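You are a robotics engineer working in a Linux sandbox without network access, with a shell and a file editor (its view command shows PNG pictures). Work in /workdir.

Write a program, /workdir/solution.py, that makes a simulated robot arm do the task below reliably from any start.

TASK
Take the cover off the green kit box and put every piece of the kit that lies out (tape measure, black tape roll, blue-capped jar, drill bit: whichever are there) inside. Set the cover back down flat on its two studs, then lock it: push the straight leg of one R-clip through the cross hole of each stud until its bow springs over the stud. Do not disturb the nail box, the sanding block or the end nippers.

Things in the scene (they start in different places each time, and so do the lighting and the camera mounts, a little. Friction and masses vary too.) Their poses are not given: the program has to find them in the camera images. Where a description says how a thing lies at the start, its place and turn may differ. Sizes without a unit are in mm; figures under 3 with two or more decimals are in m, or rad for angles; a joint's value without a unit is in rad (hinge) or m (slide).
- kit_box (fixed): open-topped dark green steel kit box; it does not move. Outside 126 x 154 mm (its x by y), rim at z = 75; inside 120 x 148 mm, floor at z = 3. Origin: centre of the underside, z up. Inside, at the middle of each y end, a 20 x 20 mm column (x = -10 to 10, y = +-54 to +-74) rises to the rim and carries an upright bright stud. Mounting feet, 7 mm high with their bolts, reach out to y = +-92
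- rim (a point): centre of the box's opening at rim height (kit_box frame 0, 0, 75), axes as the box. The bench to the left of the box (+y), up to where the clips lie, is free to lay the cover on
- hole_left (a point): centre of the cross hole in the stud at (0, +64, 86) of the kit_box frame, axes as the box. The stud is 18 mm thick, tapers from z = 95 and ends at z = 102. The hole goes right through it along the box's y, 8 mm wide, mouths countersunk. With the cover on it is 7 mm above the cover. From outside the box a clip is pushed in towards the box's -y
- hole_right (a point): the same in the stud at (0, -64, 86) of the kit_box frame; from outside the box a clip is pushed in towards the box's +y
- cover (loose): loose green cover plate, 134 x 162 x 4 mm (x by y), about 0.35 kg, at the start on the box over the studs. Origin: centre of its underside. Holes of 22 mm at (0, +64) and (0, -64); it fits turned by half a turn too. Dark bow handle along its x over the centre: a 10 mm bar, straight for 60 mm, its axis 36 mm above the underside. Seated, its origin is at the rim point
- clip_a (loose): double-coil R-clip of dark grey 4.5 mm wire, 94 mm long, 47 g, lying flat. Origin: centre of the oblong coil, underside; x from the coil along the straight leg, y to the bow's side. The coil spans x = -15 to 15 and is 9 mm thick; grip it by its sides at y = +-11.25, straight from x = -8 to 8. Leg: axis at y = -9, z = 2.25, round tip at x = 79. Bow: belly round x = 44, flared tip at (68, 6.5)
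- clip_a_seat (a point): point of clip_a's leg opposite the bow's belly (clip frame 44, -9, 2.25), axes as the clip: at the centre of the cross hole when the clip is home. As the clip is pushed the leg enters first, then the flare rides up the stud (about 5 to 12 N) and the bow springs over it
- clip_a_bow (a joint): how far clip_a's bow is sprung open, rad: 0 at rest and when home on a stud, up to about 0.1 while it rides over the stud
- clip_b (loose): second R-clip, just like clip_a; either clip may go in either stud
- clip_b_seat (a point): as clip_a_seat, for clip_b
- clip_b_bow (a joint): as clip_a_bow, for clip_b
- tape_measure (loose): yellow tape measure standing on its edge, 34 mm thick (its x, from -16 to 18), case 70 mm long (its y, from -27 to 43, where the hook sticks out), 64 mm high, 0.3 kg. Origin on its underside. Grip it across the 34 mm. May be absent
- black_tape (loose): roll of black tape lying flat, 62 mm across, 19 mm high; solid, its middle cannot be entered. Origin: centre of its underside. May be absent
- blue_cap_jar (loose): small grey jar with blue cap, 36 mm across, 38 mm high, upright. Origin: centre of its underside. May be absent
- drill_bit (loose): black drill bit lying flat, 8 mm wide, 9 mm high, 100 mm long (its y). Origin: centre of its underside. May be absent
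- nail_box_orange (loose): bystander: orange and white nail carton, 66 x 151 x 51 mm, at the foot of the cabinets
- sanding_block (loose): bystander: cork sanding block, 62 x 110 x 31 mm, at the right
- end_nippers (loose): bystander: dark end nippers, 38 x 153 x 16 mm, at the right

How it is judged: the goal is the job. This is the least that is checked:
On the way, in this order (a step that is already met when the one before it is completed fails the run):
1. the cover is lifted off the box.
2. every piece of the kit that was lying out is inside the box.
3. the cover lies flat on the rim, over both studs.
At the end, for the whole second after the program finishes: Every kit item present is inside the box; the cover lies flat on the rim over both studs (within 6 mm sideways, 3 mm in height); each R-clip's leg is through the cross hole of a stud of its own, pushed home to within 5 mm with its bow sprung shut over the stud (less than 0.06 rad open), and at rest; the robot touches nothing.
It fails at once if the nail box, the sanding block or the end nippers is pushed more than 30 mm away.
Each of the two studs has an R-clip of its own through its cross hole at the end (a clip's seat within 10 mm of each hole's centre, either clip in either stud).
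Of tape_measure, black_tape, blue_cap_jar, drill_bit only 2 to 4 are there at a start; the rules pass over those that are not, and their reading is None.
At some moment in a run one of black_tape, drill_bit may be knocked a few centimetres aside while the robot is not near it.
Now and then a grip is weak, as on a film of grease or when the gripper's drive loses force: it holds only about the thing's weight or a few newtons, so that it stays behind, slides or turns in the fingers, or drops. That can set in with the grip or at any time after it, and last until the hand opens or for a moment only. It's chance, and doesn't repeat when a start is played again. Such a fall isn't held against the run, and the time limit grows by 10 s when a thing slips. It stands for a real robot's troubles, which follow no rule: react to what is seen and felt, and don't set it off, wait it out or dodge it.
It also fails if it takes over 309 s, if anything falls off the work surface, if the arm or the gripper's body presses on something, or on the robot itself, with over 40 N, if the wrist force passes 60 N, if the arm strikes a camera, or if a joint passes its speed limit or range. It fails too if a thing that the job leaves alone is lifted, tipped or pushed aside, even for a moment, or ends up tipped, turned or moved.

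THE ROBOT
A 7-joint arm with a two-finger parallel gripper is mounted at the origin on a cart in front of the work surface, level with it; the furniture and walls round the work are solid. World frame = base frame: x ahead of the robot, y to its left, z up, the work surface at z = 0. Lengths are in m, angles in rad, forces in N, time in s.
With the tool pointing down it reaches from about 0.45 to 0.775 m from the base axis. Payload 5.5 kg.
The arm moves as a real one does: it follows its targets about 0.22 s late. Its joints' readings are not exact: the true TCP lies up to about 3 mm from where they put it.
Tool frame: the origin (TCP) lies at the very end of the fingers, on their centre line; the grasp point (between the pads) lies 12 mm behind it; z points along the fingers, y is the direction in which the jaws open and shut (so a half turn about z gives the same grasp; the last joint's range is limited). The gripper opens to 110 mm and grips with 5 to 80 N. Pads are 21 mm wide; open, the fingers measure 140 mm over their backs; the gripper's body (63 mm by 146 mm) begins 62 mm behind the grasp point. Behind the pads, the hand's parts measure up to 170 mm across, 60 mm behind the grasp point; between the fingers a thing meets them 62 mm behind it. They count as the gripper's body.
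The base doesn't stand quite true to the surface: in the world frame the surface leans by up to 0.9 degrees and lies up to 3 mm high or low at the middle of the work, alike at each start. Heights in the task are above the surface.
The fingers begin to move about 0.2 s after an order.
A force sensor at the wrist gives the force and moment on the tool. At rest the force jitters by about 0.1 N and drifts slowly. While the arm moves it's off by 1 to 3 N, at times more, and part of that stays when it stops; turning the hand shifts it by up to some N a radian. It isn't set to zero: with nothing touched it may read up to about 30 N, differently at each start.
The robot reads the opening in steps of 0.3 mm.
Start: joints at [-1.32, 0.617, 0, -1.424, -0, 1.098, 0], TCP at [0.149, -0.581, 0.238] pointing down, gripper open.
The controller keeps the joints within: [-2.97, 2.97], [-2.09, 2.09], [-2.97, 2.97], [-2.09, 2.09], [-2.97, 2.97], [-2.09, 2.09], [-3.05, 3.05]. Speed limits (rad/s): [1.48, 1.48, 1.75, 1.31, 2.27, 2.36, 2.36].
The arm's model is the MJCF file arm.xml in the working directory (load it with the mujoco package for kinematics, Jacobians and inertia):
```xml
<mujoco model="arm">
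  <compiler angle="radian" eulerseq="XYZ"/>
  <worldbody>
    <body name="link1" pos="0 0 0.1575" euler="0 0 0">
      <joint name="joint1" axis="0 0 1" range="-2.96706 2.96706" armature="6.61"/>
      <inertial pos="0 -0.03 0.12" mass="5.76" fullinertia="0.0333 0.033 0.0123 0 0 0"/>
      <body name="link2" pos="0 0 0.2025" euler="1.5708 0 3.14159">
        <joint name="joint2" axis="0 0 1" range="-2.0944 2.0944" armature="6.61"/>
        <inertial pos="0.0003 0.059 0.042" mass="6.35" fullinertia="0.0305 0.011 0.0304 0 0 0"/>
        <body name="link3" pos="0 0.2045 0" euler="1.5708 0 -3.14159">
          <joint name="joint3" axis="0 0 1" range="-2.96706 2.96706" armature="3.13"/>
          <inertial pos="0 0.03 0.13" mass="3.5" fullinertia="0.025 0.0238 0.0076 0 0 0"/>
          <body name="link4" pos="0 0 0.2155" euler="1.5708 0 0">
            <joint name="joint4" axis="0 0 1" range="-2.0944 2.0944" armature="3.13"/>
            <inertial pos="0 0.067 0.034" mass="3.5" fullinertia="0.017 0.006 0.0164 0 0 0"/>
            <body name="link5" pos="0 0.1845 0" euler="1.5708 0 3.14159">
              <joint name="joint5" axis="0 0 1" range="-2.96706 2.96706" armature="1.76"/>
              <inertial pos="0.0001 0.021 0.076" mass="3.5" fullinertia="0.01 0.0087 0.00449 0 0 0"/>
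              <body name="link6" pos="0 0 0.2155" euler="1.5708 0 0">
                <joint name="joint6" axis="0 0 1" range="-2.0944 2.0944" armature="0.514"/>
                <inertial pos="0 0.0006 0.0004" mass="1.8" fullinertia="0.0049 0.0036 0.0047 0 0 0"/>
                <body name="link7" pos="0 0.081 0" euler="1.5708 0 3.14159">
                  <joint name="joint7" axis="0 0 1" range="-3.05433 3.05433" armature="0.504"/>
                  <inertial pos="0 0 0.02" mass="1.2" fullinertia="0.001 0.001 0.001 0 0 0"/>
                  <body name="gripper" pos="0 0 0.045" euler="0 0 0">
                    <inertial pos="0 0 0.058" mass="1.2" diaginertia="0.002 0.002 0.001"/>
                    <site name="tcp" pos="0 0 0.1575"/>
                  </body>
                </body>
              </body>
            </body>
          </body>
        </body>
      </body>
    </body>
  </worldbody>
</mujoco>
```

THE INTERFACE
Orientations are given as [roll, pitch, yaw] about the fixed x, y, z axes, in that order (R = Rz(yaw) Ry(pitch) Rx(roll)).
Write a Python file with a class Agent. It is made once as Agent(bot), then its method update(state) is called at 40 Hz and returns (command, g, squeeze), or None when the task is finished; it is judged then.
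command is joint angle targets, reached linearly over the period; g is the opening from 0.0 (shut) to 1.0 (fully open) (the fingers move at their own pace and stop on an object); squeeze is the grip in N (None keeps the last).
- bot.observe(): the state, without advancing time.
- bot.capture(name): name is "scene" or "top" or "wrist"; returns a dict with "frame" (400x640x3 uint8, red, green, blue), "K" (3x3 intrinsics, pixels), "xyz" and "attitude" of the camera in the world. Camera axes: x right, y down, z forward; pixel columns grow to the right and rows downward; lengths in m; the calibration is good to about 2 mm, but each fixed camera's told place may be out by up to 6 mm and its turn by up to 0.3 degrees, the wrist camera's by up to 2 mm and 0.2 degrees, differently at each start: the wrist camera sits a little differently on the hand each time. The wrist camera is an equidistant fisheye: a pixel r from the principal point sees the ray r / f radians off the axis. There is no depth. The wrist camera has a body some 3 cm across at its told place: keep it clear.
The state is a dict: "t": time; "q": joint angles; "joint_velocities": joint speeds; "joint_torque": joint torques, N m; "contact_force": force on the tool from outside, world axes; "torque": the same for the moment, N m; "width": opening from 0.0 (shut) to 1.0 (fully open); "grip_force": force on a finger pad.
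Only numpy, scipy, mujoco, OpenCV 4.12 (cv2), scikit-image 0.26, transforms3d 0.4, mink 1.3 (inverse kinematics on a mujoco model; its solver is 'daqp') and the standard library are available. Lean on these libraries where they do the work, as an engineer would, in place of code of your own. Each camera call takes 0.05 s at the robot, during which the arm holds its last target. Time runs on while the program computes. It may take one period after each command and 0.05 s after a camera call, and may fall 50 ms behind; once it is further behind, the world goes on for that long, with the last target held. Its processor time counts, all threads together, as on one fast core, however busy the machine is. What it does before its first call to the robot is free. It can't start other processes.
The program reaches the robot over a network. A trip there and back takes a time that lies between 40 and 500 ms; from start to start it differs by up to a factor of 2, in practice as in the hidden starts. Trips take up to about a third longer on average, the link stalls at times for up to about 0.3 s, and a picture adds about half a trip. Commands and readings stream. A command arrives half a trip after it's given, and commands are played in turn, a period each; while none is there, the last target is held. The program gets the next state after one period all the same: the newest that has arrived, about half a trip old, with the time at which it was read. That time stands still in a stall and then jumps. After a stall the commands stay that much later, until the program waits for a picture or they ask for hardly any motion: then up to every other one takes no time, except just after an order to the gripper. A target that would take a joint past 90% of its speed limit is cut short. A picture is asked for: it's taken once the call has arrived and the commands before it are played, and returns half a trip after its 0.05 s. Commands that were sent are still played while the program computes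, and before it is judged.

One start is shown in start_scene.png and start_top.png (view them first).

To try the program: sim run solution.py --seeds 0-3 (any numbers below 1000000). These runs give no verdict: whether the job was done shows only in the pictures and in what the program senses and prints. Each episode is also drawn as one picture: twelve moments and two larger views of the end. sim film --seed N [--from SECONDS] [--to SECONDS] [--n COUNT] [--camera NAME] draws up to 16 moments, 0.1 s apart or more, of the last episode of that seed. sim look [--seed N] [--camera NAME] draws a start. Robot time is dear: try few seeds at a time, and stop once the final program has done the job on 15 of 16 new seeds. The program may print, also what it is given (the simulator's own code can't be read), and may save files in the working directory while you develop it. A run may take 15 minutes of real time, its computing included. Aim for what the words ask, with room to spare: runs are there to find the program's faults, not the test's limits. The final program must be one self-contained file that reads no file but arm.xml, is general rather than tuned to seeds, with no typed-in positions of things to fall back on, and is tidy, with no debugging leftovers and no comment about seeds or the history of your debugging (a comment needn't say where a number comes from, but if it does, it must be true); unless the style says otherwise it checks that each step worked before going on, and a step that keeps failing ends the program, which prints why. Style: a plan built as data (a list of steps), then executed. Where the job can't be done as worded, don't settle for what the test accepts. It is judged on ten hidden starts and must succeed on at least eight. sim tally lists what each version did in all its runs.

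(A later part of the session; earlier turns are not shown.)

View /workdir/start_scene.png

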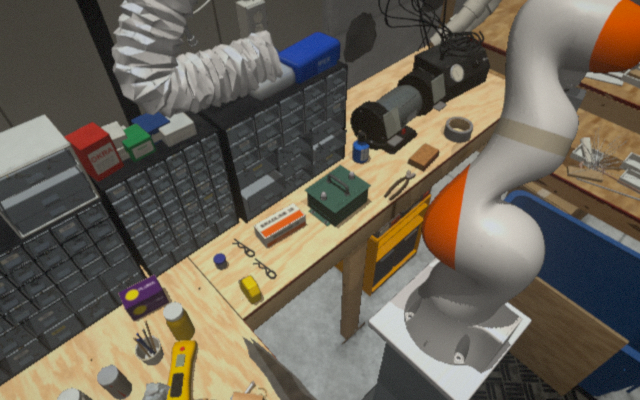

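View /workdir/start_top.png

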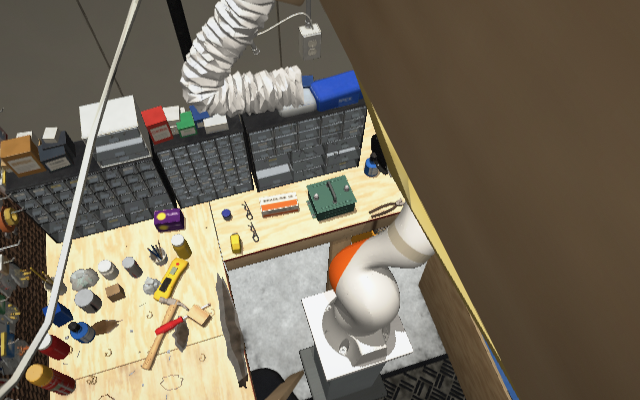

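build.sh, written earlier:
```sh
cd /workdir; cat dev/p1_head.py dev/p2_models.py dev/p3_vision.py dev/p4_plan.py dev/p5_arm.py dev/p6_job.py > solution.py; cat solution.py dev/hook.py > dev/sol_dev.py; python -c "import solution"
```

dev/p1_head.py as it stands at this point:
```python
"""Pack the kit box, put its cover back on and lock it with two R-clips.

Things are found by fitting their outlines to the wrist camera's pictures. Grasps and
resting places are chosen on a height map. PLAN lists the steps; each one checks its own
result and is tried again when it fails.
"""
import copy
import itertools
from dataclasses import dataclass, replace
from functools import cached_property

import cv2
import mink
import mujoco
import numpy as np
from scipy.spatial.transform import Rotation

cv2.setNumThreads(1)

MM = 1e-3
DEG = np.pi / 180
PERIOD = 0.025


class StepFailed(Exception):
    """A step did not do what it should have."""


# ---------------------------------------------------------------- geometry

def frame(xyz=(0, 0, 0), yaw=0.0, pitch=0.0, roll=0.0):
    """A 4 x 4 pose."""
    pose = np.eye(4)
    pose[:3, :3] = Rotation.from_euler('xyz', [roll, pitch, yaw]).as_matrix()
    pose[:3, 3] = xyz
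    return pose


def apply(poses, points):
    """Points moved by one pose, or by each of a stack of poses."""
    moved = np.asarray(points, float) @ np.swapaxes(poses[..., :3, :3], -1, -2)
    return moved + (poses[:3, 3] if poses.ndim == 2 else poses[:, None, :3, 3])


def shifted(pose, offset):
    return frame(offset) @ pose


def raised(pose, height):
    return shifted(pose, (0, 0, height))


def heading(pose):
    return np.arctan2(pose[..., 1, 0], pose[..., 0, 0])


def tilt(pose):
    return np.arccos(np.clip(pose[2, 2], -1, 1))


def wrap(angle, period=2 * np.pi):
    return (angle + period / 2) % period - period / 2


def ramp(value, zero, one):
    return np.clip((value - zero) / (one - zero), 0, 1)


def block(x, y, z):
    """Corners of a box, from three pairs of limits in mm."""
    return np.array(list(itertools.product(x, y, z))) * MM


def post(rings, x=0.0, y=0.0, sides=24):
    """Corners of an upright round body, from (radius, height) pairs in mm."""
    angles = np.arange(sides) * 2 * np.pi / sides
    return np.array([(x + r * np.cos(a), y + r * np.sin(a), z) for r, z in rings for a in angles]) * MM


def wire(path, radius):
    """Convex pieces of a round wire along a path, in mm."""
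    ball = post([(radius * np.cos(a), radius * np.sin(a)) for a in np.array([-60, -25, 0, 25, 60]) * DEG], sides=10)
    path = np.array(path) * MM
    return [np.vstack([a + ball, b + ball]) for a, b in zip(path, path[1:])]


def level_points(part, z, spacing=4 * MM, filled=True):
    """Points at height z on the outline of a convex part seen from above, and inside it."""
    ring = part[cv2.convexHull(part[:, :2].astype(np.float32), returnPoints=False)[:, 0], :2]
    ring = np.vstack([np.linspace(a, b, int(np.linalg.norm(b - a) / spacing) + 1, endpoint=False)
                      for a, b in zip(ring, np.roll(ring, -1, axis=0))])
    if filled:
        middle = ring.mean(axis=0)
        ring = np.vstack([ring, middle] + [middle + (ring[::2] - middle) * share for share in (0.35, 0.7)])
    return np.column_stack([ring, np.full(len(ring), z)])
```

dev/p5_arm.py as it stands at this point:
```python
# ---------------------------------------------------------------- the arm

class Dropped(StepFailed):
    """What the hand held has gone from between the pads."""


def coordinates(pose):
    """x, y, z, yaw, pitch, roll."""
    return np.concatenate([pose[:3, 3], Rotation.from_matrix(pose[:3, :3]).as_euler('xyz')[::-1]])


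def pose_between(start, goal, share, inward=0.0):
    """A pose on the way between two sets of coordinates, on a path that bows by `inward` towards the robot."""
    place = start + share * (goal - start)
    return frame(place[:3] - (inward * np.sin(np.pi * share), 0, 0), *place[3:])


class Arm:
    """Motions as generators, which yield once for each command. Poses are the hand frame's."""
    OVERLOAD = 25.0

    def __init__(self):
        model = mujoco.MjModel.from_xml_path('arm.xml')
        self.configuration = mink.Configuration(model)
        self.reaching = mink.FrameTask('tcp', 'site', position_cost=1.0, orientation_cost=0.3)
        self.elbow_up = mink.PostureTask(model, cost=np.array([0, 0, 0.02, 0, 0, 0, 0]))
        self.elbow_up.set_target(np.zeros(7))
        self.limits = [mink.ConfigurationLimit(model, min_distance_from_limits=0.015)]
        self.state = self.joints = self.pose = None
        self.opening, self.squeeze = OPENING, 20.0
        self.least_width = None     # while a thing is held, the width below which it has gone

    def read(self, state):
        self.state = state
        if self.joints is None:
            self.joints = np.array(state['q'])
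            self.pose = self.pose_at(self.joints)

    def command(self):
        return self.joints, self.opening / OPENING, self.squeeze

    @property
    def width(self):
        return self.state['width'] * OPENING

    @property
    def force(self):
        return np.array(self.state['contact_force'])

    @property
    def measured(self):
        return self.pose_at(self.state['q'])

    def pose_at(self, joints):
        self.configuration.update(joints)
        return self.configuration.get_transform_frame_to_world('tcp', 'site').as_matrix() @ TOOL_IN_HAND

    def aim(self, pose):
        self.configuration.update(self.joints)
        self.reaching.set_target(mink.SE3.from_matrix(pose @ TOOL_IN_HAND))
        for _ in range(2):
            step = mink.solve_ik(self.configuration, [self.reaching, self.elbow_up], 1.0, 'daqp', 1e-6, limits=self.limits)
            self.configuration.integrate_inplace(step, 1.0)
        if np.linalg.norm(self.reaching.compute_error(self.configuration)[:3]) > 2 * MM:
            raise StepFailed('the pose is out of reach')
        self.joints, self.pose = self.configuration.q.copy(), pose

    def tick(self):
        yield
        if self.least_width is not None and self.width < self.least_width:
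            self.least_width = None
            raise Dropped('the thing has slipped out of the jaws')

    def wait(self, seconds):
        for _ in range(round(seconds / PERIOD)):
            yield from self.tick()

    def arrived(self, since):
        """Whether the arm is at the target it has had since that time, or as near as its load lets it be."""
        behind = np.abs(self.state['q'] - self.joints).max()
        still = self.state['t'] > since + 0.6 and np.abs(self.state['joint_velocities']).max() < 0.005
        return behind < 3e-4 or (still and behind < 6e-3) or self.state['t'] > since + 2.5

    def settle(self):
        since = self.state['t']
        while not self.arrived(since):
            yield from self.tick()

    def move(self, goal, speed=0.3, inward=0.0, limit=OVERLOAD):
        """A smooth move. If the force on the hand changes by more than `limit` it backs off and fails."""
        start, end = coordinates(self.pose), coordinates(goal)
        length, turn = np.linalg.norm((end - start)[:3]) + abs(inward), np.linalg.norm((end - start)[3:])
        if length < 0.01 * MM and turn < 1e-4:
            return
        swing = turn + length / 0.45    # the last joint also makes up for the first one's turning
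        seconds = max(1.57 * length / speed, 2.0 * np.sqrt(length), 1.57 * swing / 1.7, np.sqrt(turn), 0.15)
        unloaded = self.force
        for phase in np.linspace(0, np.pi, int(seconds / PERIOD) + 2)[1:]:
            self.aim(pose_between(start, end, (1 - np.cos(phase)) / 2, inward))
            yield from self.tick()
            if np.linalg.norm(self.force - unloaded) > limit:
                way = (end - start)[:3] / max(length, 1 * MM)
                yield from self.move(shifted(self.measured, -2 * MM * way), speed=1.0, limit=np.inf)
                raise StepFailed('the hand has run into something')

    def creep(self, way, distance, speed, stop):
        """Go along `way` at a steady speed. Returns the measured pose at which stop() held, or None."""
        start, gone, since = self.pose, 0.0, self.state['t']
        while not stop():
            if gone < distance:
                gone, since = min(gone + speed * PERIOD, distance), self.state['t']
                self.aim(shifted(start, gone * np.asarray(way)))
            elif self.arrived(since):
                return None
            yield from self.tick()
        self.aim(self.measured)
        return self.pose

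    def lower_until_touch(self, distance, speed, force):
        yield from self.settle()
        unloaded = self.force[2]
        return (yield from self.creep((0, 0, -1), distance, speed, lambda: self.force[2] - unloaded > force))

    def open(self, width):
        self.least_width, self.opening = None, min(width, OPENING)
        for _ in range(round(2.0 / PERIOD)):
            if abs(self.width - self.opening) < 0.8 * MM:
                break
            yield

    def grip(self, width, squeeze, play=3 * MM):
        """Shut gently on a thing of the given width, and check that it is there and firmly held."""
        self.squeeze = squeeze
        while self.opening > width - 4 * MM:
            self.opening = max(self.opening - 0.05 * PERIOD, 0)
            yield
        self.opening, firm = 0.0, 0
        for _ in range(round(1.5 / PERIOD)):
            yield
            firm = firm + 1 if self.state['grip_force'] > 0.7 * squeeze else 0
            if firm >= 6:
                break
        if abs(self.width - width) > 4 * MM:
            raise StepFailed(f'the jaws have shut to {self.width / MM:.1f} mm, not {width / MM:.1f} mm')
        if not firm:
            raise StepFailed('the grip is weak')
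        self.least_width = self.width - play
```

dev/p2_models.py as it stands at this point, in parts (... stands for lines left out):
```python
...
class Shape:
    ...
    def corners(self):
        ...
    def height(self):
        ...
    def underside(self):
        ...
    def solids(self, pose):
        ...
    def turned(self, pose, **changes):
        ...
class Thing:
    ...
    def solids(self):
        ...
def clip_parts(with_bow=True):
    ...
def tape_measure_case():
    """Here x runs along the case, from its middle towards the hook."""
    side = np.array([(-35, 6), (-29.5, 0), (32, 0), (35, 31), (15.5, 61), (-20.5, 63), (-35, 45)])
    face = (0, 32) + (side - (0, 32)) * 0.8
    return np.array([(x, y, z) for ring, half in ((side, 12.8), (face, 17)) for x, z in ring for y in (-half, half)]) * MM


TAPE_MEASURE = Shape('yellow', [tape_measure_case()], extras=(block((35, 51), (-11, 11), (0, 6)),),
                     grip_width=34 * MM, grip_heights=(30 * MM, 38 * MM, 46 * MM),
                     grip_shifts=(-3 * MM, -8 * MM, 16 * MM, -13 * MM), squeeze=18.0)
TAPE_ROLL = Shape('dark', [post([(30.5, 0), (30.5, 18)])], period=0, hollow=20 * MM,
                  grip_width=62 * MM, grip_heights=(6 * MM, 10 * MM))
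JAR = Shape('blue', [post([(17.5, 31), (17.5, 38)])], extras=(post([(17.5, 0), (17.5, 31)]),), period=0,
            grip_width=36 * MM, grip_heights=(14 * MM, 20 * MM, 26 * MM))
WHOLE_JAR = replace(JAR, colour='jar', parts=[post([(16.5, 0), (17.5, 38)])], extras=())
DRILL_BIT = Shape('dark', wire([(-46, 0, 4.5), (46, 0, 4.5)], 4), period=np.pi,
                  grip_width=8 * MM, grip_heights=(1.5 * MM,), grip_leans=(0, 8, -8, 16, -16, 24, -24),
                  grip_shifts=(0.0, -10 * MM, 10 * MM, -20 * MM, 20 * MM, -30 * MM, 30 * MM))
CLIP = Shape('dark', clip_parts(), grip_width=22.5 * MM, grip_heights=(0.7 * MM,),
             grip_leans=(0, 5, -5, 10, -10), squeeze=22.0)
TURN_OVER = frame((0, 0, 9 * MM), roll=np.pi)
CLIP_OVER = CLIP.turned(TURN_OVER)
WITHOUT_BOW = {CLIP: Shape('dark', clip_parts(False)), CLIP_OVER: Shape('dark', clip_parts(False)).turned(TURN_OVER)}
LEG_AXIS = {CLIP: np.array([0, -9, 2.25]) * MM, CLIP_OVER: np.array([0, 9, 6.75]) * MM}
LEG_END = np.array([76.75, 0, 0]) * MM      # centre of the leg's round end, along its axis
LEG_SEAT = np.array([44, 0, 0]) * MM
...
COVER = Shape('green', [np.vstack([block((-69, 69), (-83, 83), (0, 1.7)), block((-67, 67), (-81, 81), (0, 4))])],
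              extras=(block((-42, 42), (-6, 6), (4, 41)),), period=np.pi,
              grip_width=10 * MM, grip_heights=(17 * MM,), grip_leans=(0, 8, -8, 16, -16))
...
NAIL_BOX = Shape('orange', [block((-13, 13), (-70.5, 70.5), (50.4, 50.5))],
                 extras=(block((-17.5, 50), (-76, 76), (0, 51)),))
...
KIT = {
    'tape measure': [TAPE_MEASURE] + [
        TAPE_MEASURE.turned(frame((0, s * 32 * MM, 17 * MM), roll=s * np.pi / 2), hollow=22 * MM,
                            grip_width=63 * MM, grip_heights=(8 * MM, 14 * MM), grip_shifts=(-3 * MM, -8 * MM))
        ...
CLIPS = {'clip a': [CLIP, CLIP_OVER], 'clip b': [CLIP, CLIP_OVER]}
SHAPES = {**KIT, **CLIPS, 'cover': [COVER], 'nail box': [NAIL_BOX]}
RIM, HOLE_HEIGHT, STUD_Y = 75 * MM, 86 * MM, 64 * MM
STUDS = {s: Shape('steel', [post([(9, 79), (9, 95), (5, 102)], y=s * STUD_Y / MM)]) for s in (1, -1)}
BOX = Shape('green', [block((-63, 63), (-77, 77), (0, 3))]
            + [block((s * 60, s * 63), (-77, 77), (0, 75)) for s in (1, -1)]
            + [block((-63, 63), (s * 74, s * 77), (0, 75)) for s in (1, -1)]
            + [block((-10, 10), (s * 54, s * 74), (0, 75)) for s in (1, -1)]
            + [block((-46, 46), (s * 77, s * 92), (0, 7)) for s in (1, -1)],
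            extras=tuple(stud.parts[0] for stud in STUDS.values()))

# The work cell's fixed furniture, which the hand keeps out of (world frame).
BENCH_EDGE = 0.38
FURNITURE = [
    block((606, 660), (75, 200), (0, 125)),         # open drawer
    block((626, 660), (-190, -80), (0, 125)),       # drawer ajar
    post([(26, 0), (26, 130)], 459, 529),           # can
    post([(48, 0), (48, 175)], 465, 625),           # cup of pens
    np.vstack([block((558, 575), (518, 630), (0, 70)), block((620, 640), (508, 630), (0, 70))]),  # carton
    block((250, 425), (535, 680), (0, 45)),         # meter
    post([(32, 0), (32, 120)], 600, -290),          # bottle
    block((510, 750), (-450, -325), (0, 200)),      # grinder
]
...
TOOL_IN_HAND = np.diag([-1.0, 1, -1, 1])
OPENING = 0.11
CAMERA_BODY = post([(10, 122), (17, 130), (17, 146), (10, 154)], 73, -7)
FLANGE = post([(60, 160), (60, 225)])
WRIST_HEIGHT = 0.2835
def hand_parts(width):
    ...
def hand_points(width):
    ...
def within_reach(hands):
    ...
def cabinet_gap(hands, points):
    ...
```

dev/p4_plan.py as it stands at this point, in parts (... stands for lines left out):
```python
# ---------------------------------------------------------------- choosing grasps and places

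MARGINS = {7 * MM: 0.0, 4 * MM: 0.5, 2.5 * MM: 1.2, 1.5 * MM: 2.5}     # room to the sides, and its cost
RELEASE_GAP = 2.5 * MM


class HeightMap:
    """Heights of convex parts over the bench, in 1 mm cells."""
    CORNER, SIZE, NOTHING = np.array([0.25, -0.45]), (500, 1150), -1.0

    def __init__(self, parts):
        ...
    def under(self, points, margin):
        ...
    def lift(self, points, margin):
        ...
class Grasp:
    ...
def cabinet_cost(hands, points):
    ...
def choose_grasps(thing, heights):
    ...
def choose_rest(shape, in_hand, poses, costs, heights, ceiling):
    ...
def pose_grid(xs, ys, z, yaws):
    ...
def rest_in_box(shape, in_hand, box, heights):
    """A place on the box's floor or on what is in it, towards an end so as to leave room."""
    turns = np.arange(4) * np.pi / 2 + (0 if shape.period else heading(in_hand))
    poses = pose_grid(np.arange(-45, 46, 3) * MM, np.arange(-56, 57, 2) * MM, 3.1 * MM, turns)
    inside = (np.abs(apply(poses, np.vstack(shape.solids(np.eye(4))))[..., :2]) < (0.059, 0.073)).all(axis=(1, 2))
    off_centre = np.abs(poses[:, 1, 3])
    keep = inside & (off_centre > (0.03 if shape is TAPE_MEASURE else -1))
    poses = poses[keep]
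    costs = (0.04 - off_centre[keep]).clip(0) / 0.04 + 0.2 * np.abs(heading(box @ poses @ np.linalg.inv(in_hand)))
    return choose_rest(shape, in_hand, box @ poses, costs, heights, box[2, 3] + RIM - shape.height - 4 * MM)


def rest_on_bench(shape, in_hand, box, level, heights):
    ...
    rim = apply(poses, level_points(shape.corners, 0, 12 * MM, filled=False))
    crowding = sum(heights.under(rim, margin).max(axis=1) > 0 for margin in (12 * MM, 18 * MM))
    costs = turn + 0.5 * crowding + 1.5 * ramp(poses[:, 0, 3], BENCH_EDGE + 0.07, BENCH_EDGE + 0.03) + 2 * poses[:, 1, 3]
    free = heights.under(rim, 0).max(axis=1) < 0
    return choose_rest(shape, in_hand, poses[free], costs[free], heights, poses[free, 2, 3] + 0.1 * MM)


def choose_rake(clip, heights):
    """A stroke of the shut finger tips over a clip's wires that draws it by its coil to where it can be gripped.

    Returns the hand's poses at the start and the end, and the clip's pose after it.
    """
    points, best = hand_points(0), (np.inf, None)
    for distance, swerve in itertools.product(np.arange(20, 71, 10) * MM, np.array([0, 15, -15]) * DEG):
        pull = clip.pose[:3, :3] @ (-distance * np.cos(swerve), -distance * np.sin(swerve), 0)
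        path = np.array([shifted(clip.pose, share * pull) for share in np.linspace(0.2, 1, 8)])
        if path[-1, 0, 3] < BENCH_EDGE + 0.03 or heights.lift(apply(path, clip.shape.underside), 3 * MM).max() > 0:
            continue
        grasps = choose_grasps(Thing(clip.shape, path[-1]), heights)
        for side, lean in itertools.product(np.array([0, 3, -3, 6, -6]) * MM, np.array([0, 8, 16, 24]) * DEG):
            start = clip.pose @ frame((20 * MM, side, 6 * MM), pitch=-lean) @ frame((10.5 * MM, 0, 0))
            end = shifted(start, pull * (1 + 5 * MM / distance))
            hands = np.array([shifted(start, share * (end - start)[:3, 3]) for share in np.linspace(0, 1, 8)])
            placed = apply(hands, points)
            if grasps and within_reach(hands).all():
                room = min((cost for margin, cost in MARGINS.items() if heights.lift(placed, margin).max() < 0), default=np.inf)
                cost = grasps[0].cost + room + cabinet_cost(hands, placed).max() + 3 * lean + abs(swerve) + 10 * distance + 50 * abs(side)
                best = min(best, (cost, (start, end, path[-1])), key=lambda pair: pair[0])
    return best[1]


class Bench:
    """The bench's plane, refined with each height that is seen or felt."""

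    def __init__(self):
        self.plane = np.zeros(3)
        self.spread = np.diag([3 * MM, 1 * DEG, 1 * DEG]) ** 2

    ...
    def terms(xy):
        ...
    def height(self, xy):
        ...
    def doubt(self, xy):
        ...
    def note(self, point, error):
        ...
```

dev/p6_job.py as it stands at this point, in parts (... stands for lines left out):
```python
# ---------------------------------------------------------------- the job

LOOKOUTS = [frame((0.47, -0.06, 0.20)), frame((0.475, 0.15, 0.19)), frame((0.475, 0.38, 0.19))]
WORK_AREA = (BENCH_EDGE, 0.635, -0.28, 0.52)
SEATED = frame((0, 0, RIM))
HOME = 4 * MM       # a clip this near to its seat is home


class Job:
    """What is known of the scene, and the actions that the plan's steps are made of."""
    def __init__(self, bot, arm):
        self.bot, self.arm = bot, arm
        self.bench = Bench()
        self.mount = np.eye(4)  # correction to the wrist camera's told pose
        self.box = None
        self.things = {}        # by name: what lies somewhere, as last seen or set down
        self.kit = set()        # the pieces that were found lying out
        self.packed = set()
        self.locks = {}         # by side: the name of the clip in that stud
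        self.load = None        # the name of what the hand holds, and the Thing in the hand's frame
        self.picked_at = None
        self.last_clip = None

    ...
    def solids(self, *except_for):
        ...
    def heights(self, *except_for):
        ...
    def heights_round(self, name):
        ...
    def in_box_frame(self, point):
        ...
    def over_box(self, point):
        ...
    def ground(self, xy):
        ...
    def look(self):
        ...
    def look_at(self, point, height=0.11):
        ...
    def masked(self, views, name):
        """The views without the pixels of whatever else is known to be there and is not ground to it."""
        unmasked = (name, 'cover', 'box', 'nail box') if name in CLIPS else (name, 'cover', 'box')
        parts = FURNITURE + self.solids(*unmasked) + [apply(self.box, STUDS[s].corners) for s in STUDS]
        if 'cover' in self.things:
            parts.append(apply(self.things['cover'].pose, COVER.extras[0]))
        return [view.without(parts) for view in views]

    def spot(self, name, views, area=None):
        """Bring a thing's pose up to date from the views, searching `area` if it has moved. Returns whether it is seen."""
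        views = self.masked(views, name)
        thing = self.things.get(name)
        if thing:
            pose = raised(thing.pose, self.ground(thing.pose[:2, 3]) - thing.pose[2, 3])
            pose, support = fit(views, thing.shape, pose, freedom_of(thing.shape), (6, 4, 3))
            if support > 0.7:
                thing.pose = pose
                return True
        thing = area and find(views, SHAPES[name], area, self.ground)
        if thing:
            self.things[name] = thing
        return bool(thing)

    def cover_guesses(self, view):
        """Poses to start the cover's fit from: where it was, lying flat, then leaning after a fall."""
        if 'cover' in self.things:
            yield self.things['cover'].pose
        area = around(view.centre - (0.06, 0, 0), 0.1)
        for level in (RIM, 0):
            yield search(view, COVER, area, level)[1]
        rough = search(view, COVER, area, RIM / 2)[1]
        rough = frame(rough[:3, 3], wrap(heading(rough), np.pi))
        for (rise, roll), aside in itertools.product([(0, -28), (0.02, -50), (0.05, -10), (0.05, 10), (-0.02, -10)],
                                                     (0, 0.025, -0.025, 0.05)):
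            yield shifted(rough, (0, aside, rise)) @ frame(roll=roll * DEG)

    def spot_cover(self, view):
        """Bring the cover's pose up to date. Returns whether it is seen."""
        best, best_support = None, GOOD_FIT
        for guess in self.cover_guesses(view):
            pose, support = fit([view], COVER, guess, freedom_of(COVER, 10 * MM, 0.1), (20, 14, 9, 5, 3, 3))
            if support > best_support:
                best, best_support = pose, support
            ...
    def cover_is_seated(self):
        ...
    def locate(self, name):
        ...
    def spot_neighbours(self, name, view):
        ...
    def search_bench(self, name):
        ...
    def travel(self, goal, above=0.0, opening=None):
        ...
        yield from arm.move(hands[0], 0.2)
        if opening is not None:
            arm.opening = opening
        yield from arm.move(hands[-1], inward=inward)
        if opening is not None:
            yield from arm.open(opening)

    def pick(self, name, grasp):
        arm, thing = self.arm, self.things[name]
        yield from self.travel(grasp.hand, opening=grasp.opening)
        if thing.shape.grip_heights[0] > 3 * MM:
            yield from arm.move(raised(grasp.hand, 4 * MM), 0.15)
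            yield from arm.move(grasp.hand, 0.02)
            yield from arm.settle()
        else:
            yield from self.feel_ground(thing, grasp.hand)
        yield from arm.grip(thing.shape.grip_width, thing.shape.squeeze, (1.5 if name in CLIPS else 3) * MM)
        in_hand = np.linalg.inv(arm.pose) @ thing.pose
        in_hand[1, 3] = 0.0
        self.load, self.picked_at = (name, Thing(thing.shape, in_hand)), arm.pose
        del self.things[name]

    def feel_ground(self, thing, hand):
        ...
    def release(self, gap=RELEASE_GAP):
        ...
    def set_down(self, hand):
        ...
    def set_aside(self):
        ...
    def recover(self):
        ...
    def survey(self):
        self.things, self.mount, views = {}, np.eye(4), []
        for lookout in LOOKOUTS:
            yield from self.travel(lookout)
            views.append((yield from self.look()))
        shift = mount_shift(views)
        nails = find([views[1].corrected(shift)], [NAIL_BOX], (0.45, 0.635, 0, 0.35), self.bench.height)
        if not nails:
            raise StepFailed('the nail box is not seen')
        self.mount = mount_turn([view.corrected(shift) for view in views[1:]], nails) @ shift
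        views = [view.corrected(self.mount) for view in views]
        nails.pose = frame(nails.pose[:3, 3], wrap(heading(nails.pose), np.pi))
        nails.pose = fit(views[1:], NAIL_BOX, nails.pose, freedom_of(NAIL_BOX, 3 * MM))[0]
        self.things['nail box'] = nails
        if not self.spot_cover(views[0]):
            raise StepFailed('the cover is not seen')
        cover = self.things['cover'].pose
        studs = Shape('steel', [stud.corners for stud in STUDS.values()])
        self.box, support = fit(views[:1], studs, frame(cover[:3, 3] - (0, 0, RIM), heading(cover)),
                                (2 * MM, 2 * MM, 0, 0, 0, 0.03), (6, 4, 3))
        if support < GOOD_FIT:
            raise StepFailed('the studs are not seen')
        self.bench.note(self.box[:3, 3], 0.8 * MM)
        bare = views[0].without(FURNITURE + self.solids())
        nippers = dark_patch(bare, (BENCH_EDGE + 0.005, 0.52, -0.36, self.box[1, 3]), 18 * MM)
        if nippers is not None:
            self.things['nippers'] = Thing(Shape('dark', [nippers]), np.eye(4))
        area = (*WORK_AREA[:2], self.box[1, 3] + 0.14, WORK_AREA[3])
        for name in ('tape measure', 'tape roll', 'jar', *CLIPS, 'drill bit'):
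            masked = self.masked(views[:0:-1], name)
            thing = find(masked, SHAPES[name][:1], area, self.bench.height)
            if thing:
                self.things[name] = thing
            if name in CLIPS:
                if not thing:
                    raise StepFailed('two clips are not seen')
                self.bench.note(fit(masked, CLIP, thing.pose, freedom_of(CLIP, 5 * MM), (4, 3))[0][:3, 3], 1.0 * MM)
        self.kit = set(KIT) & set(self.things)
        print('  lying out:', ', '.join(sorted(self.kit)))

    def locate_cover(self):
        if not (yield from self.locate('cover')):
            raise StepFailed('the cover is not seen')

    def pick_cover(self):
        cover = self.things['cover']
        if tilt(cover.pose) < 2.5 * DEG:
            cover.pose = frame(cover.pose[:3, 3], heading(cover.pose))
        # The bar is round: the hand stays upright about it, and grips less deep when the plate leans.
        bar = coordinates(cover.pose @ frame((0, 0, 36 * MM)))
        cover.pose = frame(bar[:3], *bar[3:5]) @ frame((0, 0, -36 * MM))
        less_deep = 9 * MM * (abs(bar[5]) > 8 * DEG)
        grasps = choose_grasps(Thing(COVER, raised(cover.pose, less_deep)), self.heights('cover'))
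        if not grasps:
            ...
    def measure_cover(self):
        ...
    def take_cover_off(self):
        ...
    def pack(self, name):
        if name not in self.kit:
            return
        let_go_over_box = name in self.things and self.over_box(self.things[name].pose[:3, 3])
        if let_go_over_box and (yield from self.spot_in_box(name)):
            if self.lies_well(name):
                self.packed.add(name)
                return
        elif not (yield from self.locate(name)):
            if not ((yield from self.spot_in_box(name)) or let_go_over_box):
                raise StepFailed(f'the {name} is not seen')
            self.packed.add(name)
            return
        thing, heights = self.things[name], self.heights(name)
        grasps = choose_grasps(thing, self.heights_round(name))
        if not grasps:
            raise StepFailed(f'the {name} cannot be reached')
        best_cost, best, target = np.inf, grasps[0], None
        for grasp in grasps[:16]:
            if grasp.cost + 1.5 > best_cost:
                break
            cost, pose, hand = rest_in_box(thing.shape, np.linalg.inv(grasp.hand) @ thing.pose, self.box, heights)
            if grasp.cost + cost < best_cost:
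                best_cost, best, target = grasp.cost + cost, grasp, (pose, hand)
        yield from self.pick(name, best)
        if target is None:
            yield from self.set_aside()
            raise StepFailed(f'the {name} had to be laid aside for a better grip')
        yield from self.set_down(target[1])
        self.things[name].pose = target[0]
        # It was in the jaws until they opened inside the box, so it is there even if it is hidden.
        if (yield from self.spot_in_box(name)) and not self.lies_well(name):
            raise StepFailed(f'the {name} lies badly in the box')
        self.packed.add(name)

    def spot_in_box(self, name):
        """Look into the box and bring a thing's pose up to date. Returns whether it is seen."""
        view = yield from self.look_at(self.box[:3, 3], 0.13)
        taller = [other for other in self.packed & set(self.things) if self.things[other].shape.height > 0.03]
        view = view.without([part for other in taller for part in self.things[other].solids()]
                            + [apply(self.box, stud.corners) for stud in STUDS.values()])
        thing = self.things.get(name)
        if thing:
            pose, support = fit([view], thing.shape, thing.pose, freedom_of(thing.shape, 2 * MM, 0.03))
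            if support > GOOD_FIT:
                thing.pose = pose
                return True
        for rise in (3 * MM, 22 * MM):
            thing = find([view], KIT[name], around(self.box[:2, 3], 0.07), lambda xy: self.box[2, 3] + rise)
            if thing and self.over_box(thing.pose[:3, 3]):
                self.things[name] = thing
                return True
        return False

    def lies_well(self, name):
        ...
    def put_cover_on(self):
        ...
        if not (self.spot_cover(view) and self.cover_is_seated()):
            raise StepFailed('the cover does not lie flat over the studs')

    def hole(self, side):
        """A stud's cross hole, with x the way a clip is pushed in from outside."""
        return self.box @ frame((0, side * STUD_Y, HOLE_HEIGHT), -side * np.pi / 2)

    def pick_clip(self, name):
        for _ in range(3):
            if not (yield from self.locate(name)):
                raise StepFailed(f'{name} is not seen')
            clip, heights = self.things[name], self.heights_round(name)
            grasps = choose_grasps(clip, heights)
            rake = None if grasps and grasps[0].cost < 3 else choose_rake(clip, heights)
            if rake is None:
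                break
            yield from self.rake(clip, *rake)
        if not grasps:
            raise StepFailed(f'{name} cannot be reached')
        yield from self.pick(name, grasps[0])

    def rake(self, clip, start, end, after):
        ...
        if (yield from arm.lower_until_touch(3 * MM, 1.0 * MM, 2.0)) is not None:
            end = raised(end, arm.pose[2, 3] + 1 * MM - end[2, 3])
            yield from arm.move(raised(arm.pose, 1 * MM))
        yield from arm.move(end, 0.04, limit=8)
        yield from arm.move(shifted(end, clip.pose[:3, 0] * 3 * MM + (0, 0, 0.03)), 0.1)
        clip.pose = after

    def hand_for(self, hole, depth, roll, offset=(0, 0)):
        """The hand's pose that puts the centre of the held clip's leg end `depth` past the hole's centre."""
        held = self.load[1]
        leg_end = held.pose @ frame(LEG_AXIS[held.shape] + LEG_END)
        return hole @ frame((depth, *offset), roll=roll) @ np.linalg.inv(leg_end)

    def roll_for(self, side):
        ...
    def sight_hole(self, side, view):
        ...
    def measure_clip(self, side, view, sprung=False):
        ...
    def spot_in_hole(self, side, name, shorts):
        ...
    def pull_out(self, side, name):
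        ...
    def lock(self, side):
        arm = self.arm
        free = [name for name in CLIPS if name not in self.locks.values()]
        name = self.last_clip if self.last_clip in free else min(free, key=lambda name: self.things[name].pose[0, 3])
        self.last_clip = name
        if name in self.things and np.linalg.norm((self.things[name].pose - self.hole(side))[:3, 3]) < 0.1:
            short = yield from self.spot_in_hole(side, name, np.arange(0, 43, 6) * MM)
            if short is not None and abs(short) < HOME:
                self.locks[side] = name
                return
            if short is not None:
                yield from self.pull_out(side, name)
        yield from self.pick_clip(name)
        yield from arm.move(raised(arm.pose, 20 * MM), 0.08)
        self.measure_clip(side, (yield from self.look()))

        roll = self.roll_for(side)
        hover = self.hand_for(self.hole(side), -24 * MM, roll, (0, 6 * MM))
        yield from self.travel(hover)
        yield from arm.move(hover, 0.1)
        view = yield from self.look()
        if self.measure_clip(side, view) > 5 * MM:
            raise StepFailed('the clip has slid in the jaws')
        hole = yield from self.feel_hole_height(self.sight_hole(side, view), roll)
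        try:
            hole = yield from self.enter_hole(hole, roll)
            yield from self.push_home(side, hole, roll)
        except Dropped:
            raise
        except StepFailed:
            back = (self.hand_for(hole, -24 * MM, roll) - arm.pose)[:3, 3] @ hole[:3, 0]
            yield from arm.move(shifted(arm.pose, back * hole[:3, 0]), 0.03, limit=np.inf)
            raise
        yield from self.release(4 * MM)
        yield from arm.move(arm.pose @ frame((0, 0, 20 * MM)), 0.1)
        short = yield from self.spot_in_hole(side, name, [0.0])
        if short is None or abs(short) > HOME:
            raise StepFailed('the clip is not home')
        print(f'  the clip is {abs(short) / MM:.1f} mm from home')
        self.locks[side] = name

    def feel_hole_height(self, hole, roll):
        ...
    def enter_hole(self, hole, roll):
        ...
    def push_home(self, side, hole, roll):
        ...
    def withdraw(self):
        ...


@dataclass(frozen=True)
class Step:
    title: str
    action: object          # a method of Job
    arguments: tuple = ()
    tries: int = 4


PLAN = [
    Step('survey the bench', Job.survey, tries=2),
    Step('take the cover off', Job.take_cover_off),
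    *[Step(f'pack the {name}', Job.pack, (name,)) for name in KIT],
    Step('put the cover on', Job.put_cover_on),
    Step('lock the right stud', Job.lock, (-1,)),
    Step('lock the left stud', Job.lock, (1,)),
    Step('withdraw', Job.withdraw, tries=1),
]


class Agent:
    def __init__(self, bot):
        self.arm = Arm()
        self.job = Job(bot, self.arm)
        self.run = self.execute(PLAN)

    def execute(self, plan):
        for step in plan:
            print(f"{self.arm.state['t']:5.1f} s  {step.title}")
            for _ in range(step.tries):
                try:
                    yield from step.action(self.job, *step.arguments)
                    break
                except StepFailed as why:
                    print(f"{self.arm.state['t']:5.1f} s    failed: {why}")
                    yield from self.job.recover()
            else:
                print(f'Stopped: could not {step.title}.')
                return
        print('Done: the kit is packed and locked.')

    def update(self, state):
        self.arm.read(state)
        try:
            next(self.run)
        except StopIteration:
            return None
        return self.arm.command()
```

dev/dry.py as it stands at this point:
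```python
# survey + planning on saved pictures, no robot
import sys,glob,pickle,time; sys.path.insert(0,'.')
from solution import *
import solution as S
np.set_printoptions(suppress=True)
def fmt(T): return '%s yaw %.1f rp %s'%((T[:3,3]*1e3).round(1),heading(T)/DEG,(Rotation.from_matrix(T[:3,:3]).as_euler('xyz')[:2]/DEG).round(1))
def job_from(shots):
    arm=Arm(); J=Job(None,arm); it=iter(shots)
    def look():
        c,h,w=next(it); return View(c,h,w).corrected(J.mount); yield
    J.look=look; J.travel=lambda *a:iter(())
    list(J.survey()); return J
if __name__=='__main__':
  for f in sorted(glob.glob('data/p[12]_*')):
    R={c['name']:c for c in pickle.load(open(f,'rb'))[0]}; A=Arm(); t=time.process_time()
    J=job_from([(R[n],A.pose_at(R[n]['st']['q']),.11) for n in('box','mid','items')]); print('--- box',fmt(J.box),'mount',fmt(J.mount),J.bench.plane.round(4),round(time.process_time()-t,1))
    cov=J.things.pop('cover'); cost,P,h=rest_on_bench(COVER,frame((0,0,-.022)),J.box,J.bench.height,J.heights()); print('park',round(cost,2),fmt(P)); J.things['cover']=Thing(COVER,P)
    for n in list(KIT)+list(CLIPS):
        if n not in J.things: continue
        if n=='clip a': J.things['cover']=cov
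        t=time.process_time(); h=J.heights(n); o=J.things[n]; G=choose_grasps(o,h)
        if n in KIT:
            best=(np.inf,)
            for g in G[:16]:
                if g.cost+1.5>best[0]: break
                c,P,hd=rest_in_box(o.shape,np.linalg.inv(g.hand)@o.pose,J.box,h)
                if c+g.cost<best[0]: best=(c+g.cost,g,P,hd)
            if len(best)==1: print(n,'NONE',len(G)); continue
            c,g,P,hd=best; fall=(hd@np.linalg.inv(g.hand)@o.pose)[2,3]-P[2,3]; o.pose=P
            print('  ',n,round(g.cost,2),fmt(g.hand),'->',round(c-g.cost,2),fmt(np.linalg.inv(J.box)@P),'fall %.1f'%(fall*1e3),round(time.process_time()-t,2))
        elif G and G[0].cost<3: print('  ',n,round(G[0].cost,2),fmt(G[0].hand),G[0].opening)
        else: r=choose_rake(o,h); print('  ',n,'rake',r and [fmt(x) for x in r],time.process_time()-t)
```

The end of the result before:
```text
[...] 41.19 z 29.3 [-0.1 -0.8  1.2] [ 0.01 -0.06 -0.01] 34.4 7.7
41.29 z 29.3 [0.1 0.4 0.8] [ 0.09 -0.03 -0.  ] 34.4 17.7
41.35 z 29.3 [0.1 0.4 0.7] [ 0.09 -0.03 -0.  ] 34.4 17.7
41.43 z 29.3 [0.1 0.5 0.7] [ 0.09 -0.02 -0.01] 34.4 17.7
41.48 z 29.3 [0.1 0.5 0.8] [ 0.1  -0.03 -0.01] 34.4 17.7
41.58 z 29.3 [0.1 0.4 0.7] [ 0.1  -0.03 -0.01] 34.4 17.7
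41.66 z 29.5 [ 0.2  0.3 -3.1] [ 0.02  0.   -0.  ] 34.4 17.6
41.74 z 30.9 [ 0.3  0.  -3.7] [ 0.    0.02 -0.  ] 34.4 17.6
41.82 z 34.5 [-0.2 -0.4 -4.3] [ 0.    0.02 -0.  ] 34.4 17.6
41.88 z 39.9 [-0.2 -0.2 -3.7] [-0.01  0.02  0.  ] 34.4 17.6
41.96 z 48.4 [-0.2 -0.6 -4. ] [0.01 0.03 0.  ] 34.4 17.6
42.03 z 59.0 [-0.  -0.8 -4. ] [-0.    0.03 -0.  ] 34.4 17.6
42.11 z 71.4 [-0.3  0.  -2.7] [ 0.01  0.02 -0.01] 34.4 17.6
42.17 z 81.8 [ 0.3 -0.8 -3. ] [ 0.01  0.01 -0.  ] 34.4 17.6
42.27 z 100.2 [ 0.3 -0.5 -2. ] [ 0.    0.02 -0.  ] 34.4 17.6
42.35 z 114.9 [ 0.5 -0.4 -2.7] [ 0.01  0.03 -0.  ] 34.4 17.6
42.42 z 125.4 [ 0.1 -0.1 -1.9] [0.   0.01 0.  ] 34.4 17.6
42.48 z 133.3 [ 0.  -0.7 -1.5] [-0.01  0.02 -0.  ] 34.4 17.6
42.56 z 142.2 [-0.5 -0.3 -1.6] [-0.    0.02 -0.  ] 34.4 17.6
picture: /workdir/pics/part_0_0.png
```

```bash
cd /workdir; python - <<'E'
def sub(s,a,b):
    assert a in s,a
    return s.replace(a,b)
s=open('dev/p1_head.py').read()
s=sub(s,'''    """A step did not do what it should have."""
''','''    """A step did not do what it should have."""


class Dropped(StepFailed):
    """What the hand held has gone from between the pads."""


class Blocked(StepFailed):
    """There is no room for the fingers round a thing."""
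''')
open('dev/p1_head.py','w').write(s)
s=open('dev/p5_arm.py').read()
s=sub(s,'''class Dropped(StepFailed):
    """What the hand held has gone from between the pads."""


''','')
open('dev/p5_arm.py','w').write(s)

s=open('dev/p2_models.py').read()
s=sub(s,"grip_shifts=(0.0, -10 * MM, 10 * MM, -20 * MM, 20 * MM, -30 * MM, 30 * MM))","grip_shifts=tuple(np.array([0, -10, 10, -20, 20, -30, 30, -38, 38]) * MM), squeeze=22.0)")
s=sub(s,"BENCH_EDGE = 0.38\n","BENCH_EDGE, SIDE_BENCH = 0.38, 0.405      # the bench starts at this x, but runs on towards the robot left of this y\nFLOOR = block((150, BENCH_EDGE / MM - 3), (-450, SIDE_BENCH / MM), (-1, 0))\n")
open('dev/p2_models.py','w').write(s)

s=open('dev/p4_plan.py').read()
a=s.index("def choose_rake("); b=s.index("class Bench:")
s=s[:a]+'''def pushes(shape):
    """Ways to push a thing along the bench: a heading and the point pushed at, in its own frame."""
    if shape in LEG_AXIS:
        # A clip is drawn back by its coil, which stands higher than its wires.
        return [(np.pi + swerve * DEG, np.array([14, side, 6]) * MM) for swerve in (0, 15, -15) for side in (0, 4, -4)]
    found = []
    for angle in np.arange(0, 2 * np.pi, np.pi if shape is DRILL_BIT else 90 * DEG if shape.period else 30 * DEG):
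        way = np.array([np.cos(angle), np.sin(angle), 0])
        found += [(angle, way * (shape.underside @ way).min() + side * np.cross((0, 0, 1), way) + (0, 0, 3 * MM))
                  for side in np.array([0, 6, -6]) * MM]
    return found


def choose_nudge(thing, heights):
    """A stroke of the shut finger tips that takes a hemmed-in thing to where it can be gripped.

    Returns the hand's poses at the start and the end and the thing's pose after it, or None.
    """
    shape, points, gap = thing.shape, hand_points(0), 5 * MM
    itself = HeightMap([] if shape in LEG_AXIS else thing.solids())
    best, goals = (np.inf, None), {}

    def free_goal(way):
        for distance in np.arange(20, 71, 10) * MM:
            path = np.array([shifted(thing.pose, share * distance * way) for share in np.linspace(0.3, 1, 8)])
            end = middle_of(shape, path[-1])
            if end[0] < BENCH_EDGE + 0.03 or heights.lift(apply(path, shape.underside), 1.5 * MM).max() > 0:
                break
            grasps = choose_grasps(Thing(shape, path[-1]), heights)
            if grasps and grasps[0].cost < EASY_GRASP - 1:
                return distance, grasps[0].cost
        return None

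    for angle, point in pushes(shape):
        way = (thing.pose @ frame(yaw=angle))[:3, 0]
        for quarter, lean in itertools.product(range(4), np.array([0, 12, -12, 24, -24]) * DEG):
            ahead = (15 if quarter % 2 else 10.5) * MM + gap
            tips = thing.pose @ frame(point, angle) @ frame((-ahead, 0, 10.5 * MM * abs(np.sin(lean))))
            start = tips @ frame(yaw=quarter * np.pi / 2, pitch=-lean)
            placed = apply(start, points)
            if not within_reach(start) or max(heights.lift(placed, 1.5 * MM), itself.lift(placed, 1.5 * MM)) > 0:
                continue
            if angle not in goals:
                goals[angle] = free_goal(way)
            if goals[angle] is None:
                break
            distance, cost = goals[angle]
            hands = np.array([shifted(start, share * (distance + gap) * way) for share in np.linspace(0, 1, 8)])
            placed = apply(hands, points)
            cost += min((penalty for margin, penalty in MARGINS.items() if heights.lift(placed, margin).max() < 0), default=np.inf)
            cost += cabinet_cost(hands, placed).max() + 3 * abs(lean) + 0.4 * abs(heading(start)) + 10 * distance
            if cost < best[0] and within_reach(hands).all():
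                best = (cost, (start, hands[-1], shifted(thing.pose, distance * way)))
    return best[1]


'''+s[b:]
s=sub(s,"RELEASE_GAP = 2.5 * MM\n","EASY_GRASP = 3.5    # above this cost a thing is nudged first, if it can be\nRELEASE_GAP = 2.5 * MM\n")
s=sub(s,"    return choose_rest(shape, in_hand, box @ poses, costs, heights, box[2, 3] + RIM - shape.height - 4 * MM)",
"""    # Laid high up, the long drill bit could tip and stick out over the rim.
    ceiling = 38 * MM if shape is DRILL_BIT else RIM - shape.height - 4 * MM
    return choose_rest(shape, in_hand, box @ poses, costs, heights, box[2, 3] + ceiling)""")
open('dev/p4_plan.py','w').write(s)

s=open('dev/p6_job.py').read()
s=sub(s,"WORK_AREA = (BENCH_EDGE, 0.635, -0.28, 0.52)","WORK_AREA = (0.34, 0.645, -0.3, 0.56)")
s=sub(s,"parts = FURNITURE + self.solids(*unmasked) +","parts = [FLOOR] + FURNITURE + self.solids(*unmasked) +")
a=s.index("    def pick_clip("); b=s.index("    def hand_for(")
s=s[:a]+s[b:]
s=sub(s,"    def pick(self, name, grasp):",'''    def grasps_for(self, name):
        """The grasps of a thing that has just been located, after nudging it free if it is hemmed in."""
        for nudges_left in (2, 1, 0):
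            thing, heights = self.things[name], self.heights_round(name)
            grasps = choose_grasps(thing, heights)
            easy = grasps and (grasps[0].cost < EASY_GRASP or name not in CLIPS)
            on_bench = thing.pose[2, 3] < self.bench.height(thing.pose[:2, 3]) + 2 * MM
            stroke = choose_nudge(thing, heights) if nudges_left and on_bench and not easy else None
            if stroke is None:
                break
            yield from self.nudge(thing, *stroke)
            if not (yield from self.locate(name)):
                raise StepFailed(f'{name} is not seen after the nudge')
        if not grasps:
            raise Blocked(f'there is no room to grip {name}')
        return grasps

    def nudge(self, thing, start, end, after):
        arm = self.arm
        yield from self.travel(start, opening=0.0)
        yield from arm.move(raised(start, 4 * MM), 0.15)
        if (yield from arm.lower_until_touch(4 * MM, 1.2 * MM, 2.0)) is not None:
            yield from arm.move(raised(arm.pose, 1 * MM))
        stroke = (end - start)[:3, 3]
        yield from arm.move(shifted(arm.pose, stroke), 0.04, limit=8)
        yield from arm.move(shifted(arm.pose, -3 * MM * stroke / np.linalg.norm(stroke)))
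        thing.pose = after

    def pick(self, name, grasp):''')
s=sub(s,"        yield from self.pick_clip(name)\n","""        if not (yield from self.locate(name)):
            raise StepFailed(f'{name} is not seen')
        grasps = yield from self.grasps_for(name)
        yield from self.pick(name, grasps[0])
""")
s=sub(s,"""        thing, heights = self.things[name], self.heights(name)
        grasps = choose_grasps(thing, self.heights_round(name))
        if not grasps:
            raise StepFailed(f'the {name} cannot be reached')
""","""        grasps = yield from self.grasps_for(name)
        thing, heights = self.things[name], self.heights(name)
""")
s=sub(s,"""        if name not in self.kit:
            return
""","""        if name not in self.kit or name in self.packed:
            return
""")
s=sub(s,"""                thing.pose = pose
                return True
        for rise""","""                thing.pose = pose
                self.seen_in_box.add(name)
                return True
        for rise""")
s=sub(s,"""                self.things[name] = thing
                return True
        return False

    def lies_well""","""                self.things[name] = thing
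                self.seen_in_box.add(name)
                return True
        return False

    def pack_leftovers(self):
        \"\"\"Look over the cleared bench for pieces that were hidden at first or are not seen in the box.\"\"\"
        unseen = [name for name in KIT if name not in self.seen_in_box]
        if not unseen:
            return
        yield from self.travel(LOOKOUTS[-1], opening=OPENING)
        view = yield from self.look()
        for name in unseen:
            shapes = KIT[name] if name in self.kit else KIT[name][:1]
            thing = find(self.masked([view], name), shapes, (*WORK_AREA[:2], 0.1, WORK_AREA[3]), self.ground)
            if thing:
                self.things[name] = thing
                self.kit.add(name)
                self.packed.discard(name)
        for name in unseen:
            yield from self.pack(name)

    def lies_well""")
s=sub(s,"        self.packed = set()\n","        self.packed = set()\n        self.seen_in_box = set()\n")
s=sub(s,"    Step('put the cover on'","    Step('pack what is left', Job.pack_leftovers),\n    Step('put the cover on'")
s=sub(s,"    tries: int = 4\n","    tries: int = 5\n    may_wait: bool = False  # whether it can be left until the other such steps are done\n")
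s=sub(s,"Job.pack, (name,)) for","Job.pack, (name,), may_wait=True) for")
a=s.index("    def execute(self"); b=s.index("    def update(self")
s=s[:a]+'''    def execute(self, plan):
        steps = list(plan)
        while steps:
            step = steps.pop(0)
            self.report(step.title)
            for _ in range(step.tries):
                try:
                    yield from step.action(self.job, *step.arguments)
                    break
                except StepFailed as why:
                    self.report(f'  failed: {why}')
                    others = sum(other.may_wait for other in steps)
                    if isinstance(why, Blocked) and step.may_wait and others:
                        steps.insert(others, replace(step, may_wait=False))
                        break
                    yield from self.job.recover()
            else:
                self.report(f'stopped: could not {step.title}')
                return
        self.report('done: the kit is packed and locked')

    def report(self, text):
        print(f"{self.arm.state['t']:5.1f} s  {text}")

'''+s[b:]
open('dev/p6_job.py','w').write(s)
E
sed -i 's/choose_rake/choose_nudge/; s/G\[0\].cost<3:/G[0].cost<EASY_GRASP:/' dev/dry.py; sh dev/build.sh
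cat > dev/mc.py <<'E'
# planner check on made-up layouts: start places as seen so far, then a knock until touching
import sys; sys.path.insert(0,'dev')
from dry import *
rng=np.random.default_rng(int(sys.argv[1])); U=rng.uniform
def free(t,others,m):
    return HeightMap(FURNITURE+others).lift(apply(t.pose,t.shape.underside*(1,1,0)),m)<0
stats={}
for it in range(int(sys.argv[2])):
    J=Job(None,None); J.box=frame((U(.483,.533),U(-.092,-.036),0),U(-19,2)*DEG); T=J.things
    T['nail box']=Thing(NAIL_BOX,frame((U(.548,.586),U(.105,.17),0),U(-3,10)*DEG))
    def put(n,sh,f,m):
        for k in range(300):
            t=Thing(sh,f())
            if free(t,J.solids(),m): T[n]=t; return
    put('clip a',CLIP,lambda:frame((U(.405,.445),U(.21,.32),0),U(-12,18)*DEG),.012); put('clip b',CLIP,lambda:frame((U(.51,.556),U(.225,.32),0),U(-12,26)*DEG),.01)
    for n in KIT:
        if U()<.8: put(n,KIT[n][0],lambda:frame((U(.40,.59),U(.30,.48),0),U(-18,14)*DEG),.012)
    k=rng.choice(['tape roll','drill bit'])
    if k in T:
        a=U(0,6.28); 
        for s in range(int(U(10,35))):
            t=Thing(T[k].shape,shifted(T[k].pose,(.002*np.cos(a),.002*np.sin(a),0)))
            if not free(t,J.solids(k),0.) or t.pose[0,3]<.395 or apply(t.pose,t.shape.underside)[:,0].max()>.65: break
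            T[k]=t
    c,P,h=rest_on_bench(COVER,frame((0,0,-.017)),J.box,J.bench.height,J.heights())
    if P is None: print(it,'NO PARK',fmt(J.box),fmt(T['clip a'].pose),fmt(T['nail box'].pose)); continue
    T['cover']=Thing(COVER,P); q=[n for n in KIT if n in T]+['clip a','clip b']; waited=set(); aside=set(); notes=[]
    while q:
        n=q.pop(0)
        if n=='clip a': T.pop('cover',0)
        if n not in T: continue
        o=T[n]; G=choose_grasps(o,J.heights_round(n))
        if not G or (n in CLIPS and G[0].cost>EASY_GRASP):
            t0=time.process_time(); r=choose_nudge(o,J.heights_round(n))
            if r: o.pose=r[2]; G=choose_grasps(o,J.heights_round(n)); notes.append('nudge %s %.1fs'%(n,time.process_time()-t0))
        if not G:
            k=sum(x in KIT and x not in waited for x in q)
            if n in KIT and n not in waited and k: waited.add(n); q.insert(k,n); notes.append('wait '+n); continue
            notes.append('BLOCKED %s %s'%(n,fmt(o.pose))); break
        if n in CLIPS: del T[n]; continue
        best=(np.inf,); h=J.heights(n)
        for g in G[:16]:
            if g.cost+1.5>best[0]: break
            c,P,hd=rest_in_box(o.shape,np.linalg.inv(g.hand)@o.pose,J.box,h)
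            if c+g.cost<best[0]: best=(c+g.cost,g,P,hd)
        if len(best)>1: o.pose=best[2]; continue
        c,P,hd=rest_on_bench(o.shape,np.linalg.inv(G[0].hand)@o.pose,J.box,J.bench.height,h)
        if P is None or n in aside: notes.append('NOROOM %s %s %s'%(n,P is None,fmt(J.box))); break
        notes.append('aside '+n); aside.add(n); o.pose=P; q.insert(0,n)
    if notes: print(it,notes,flush=True)
E
for i in 1 2 3 4; do OMP_NUM_THREADS=1 python dev/mc.py $i 40 > /tmp/mc$i.txt 2>&1 & done; wait; cat /tmp/mc?.txt
```

```text
3 ['nudge clip b 0.6s']
9 ['wait tape roll', 'BLOCKED tape roll [514.3 509.2   0. ] yaw -4.6 rp [0. 0.]']
15 ['nudge tape measure 3.0s']
17 ['aside tape measure']
20 ['nudge tape measure 1.1s']
33 ['wait tape roll', 'BLOCKED tape roll [619.2 465.6   0. ] yaw 9.2 rp [0. 0.]']
37 ['nudge drill bit 1.4s']
14 ['nudge clip b 0.4s']
17 ['wait drill bit', 'BLOCKED drill bit [601.3 469.9   0. ] yaw -13.3 rp [0. 0.]']
21 ['nudge clip b 0.4s']
26 ['nudge clip b 0.4s']
34 ['wait drill bit']
35 ['nudge clip b 0.4s']
37 ['wait tape measure', 'nudge tape measure 1.1s', 'aside tape measure', 'NOROOM tape measure False [526.8 -69.8   0. ] yaw 0.8 rp [0. 0.]']
1 ['nudge tape measure 1.1s']
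11 ['nudge clip b 0.9s']
21 ['nudge drill bit 0.7s']
35 ['BLOCKED drill bit [478.6 497.8   0. ] yaw -1.3 rp [0. 0.]']
39 ['nudge clip b 0.3s']
6 ['nudge clip b 0.7s']
21 ['nudge drill bit 0.7s']
```

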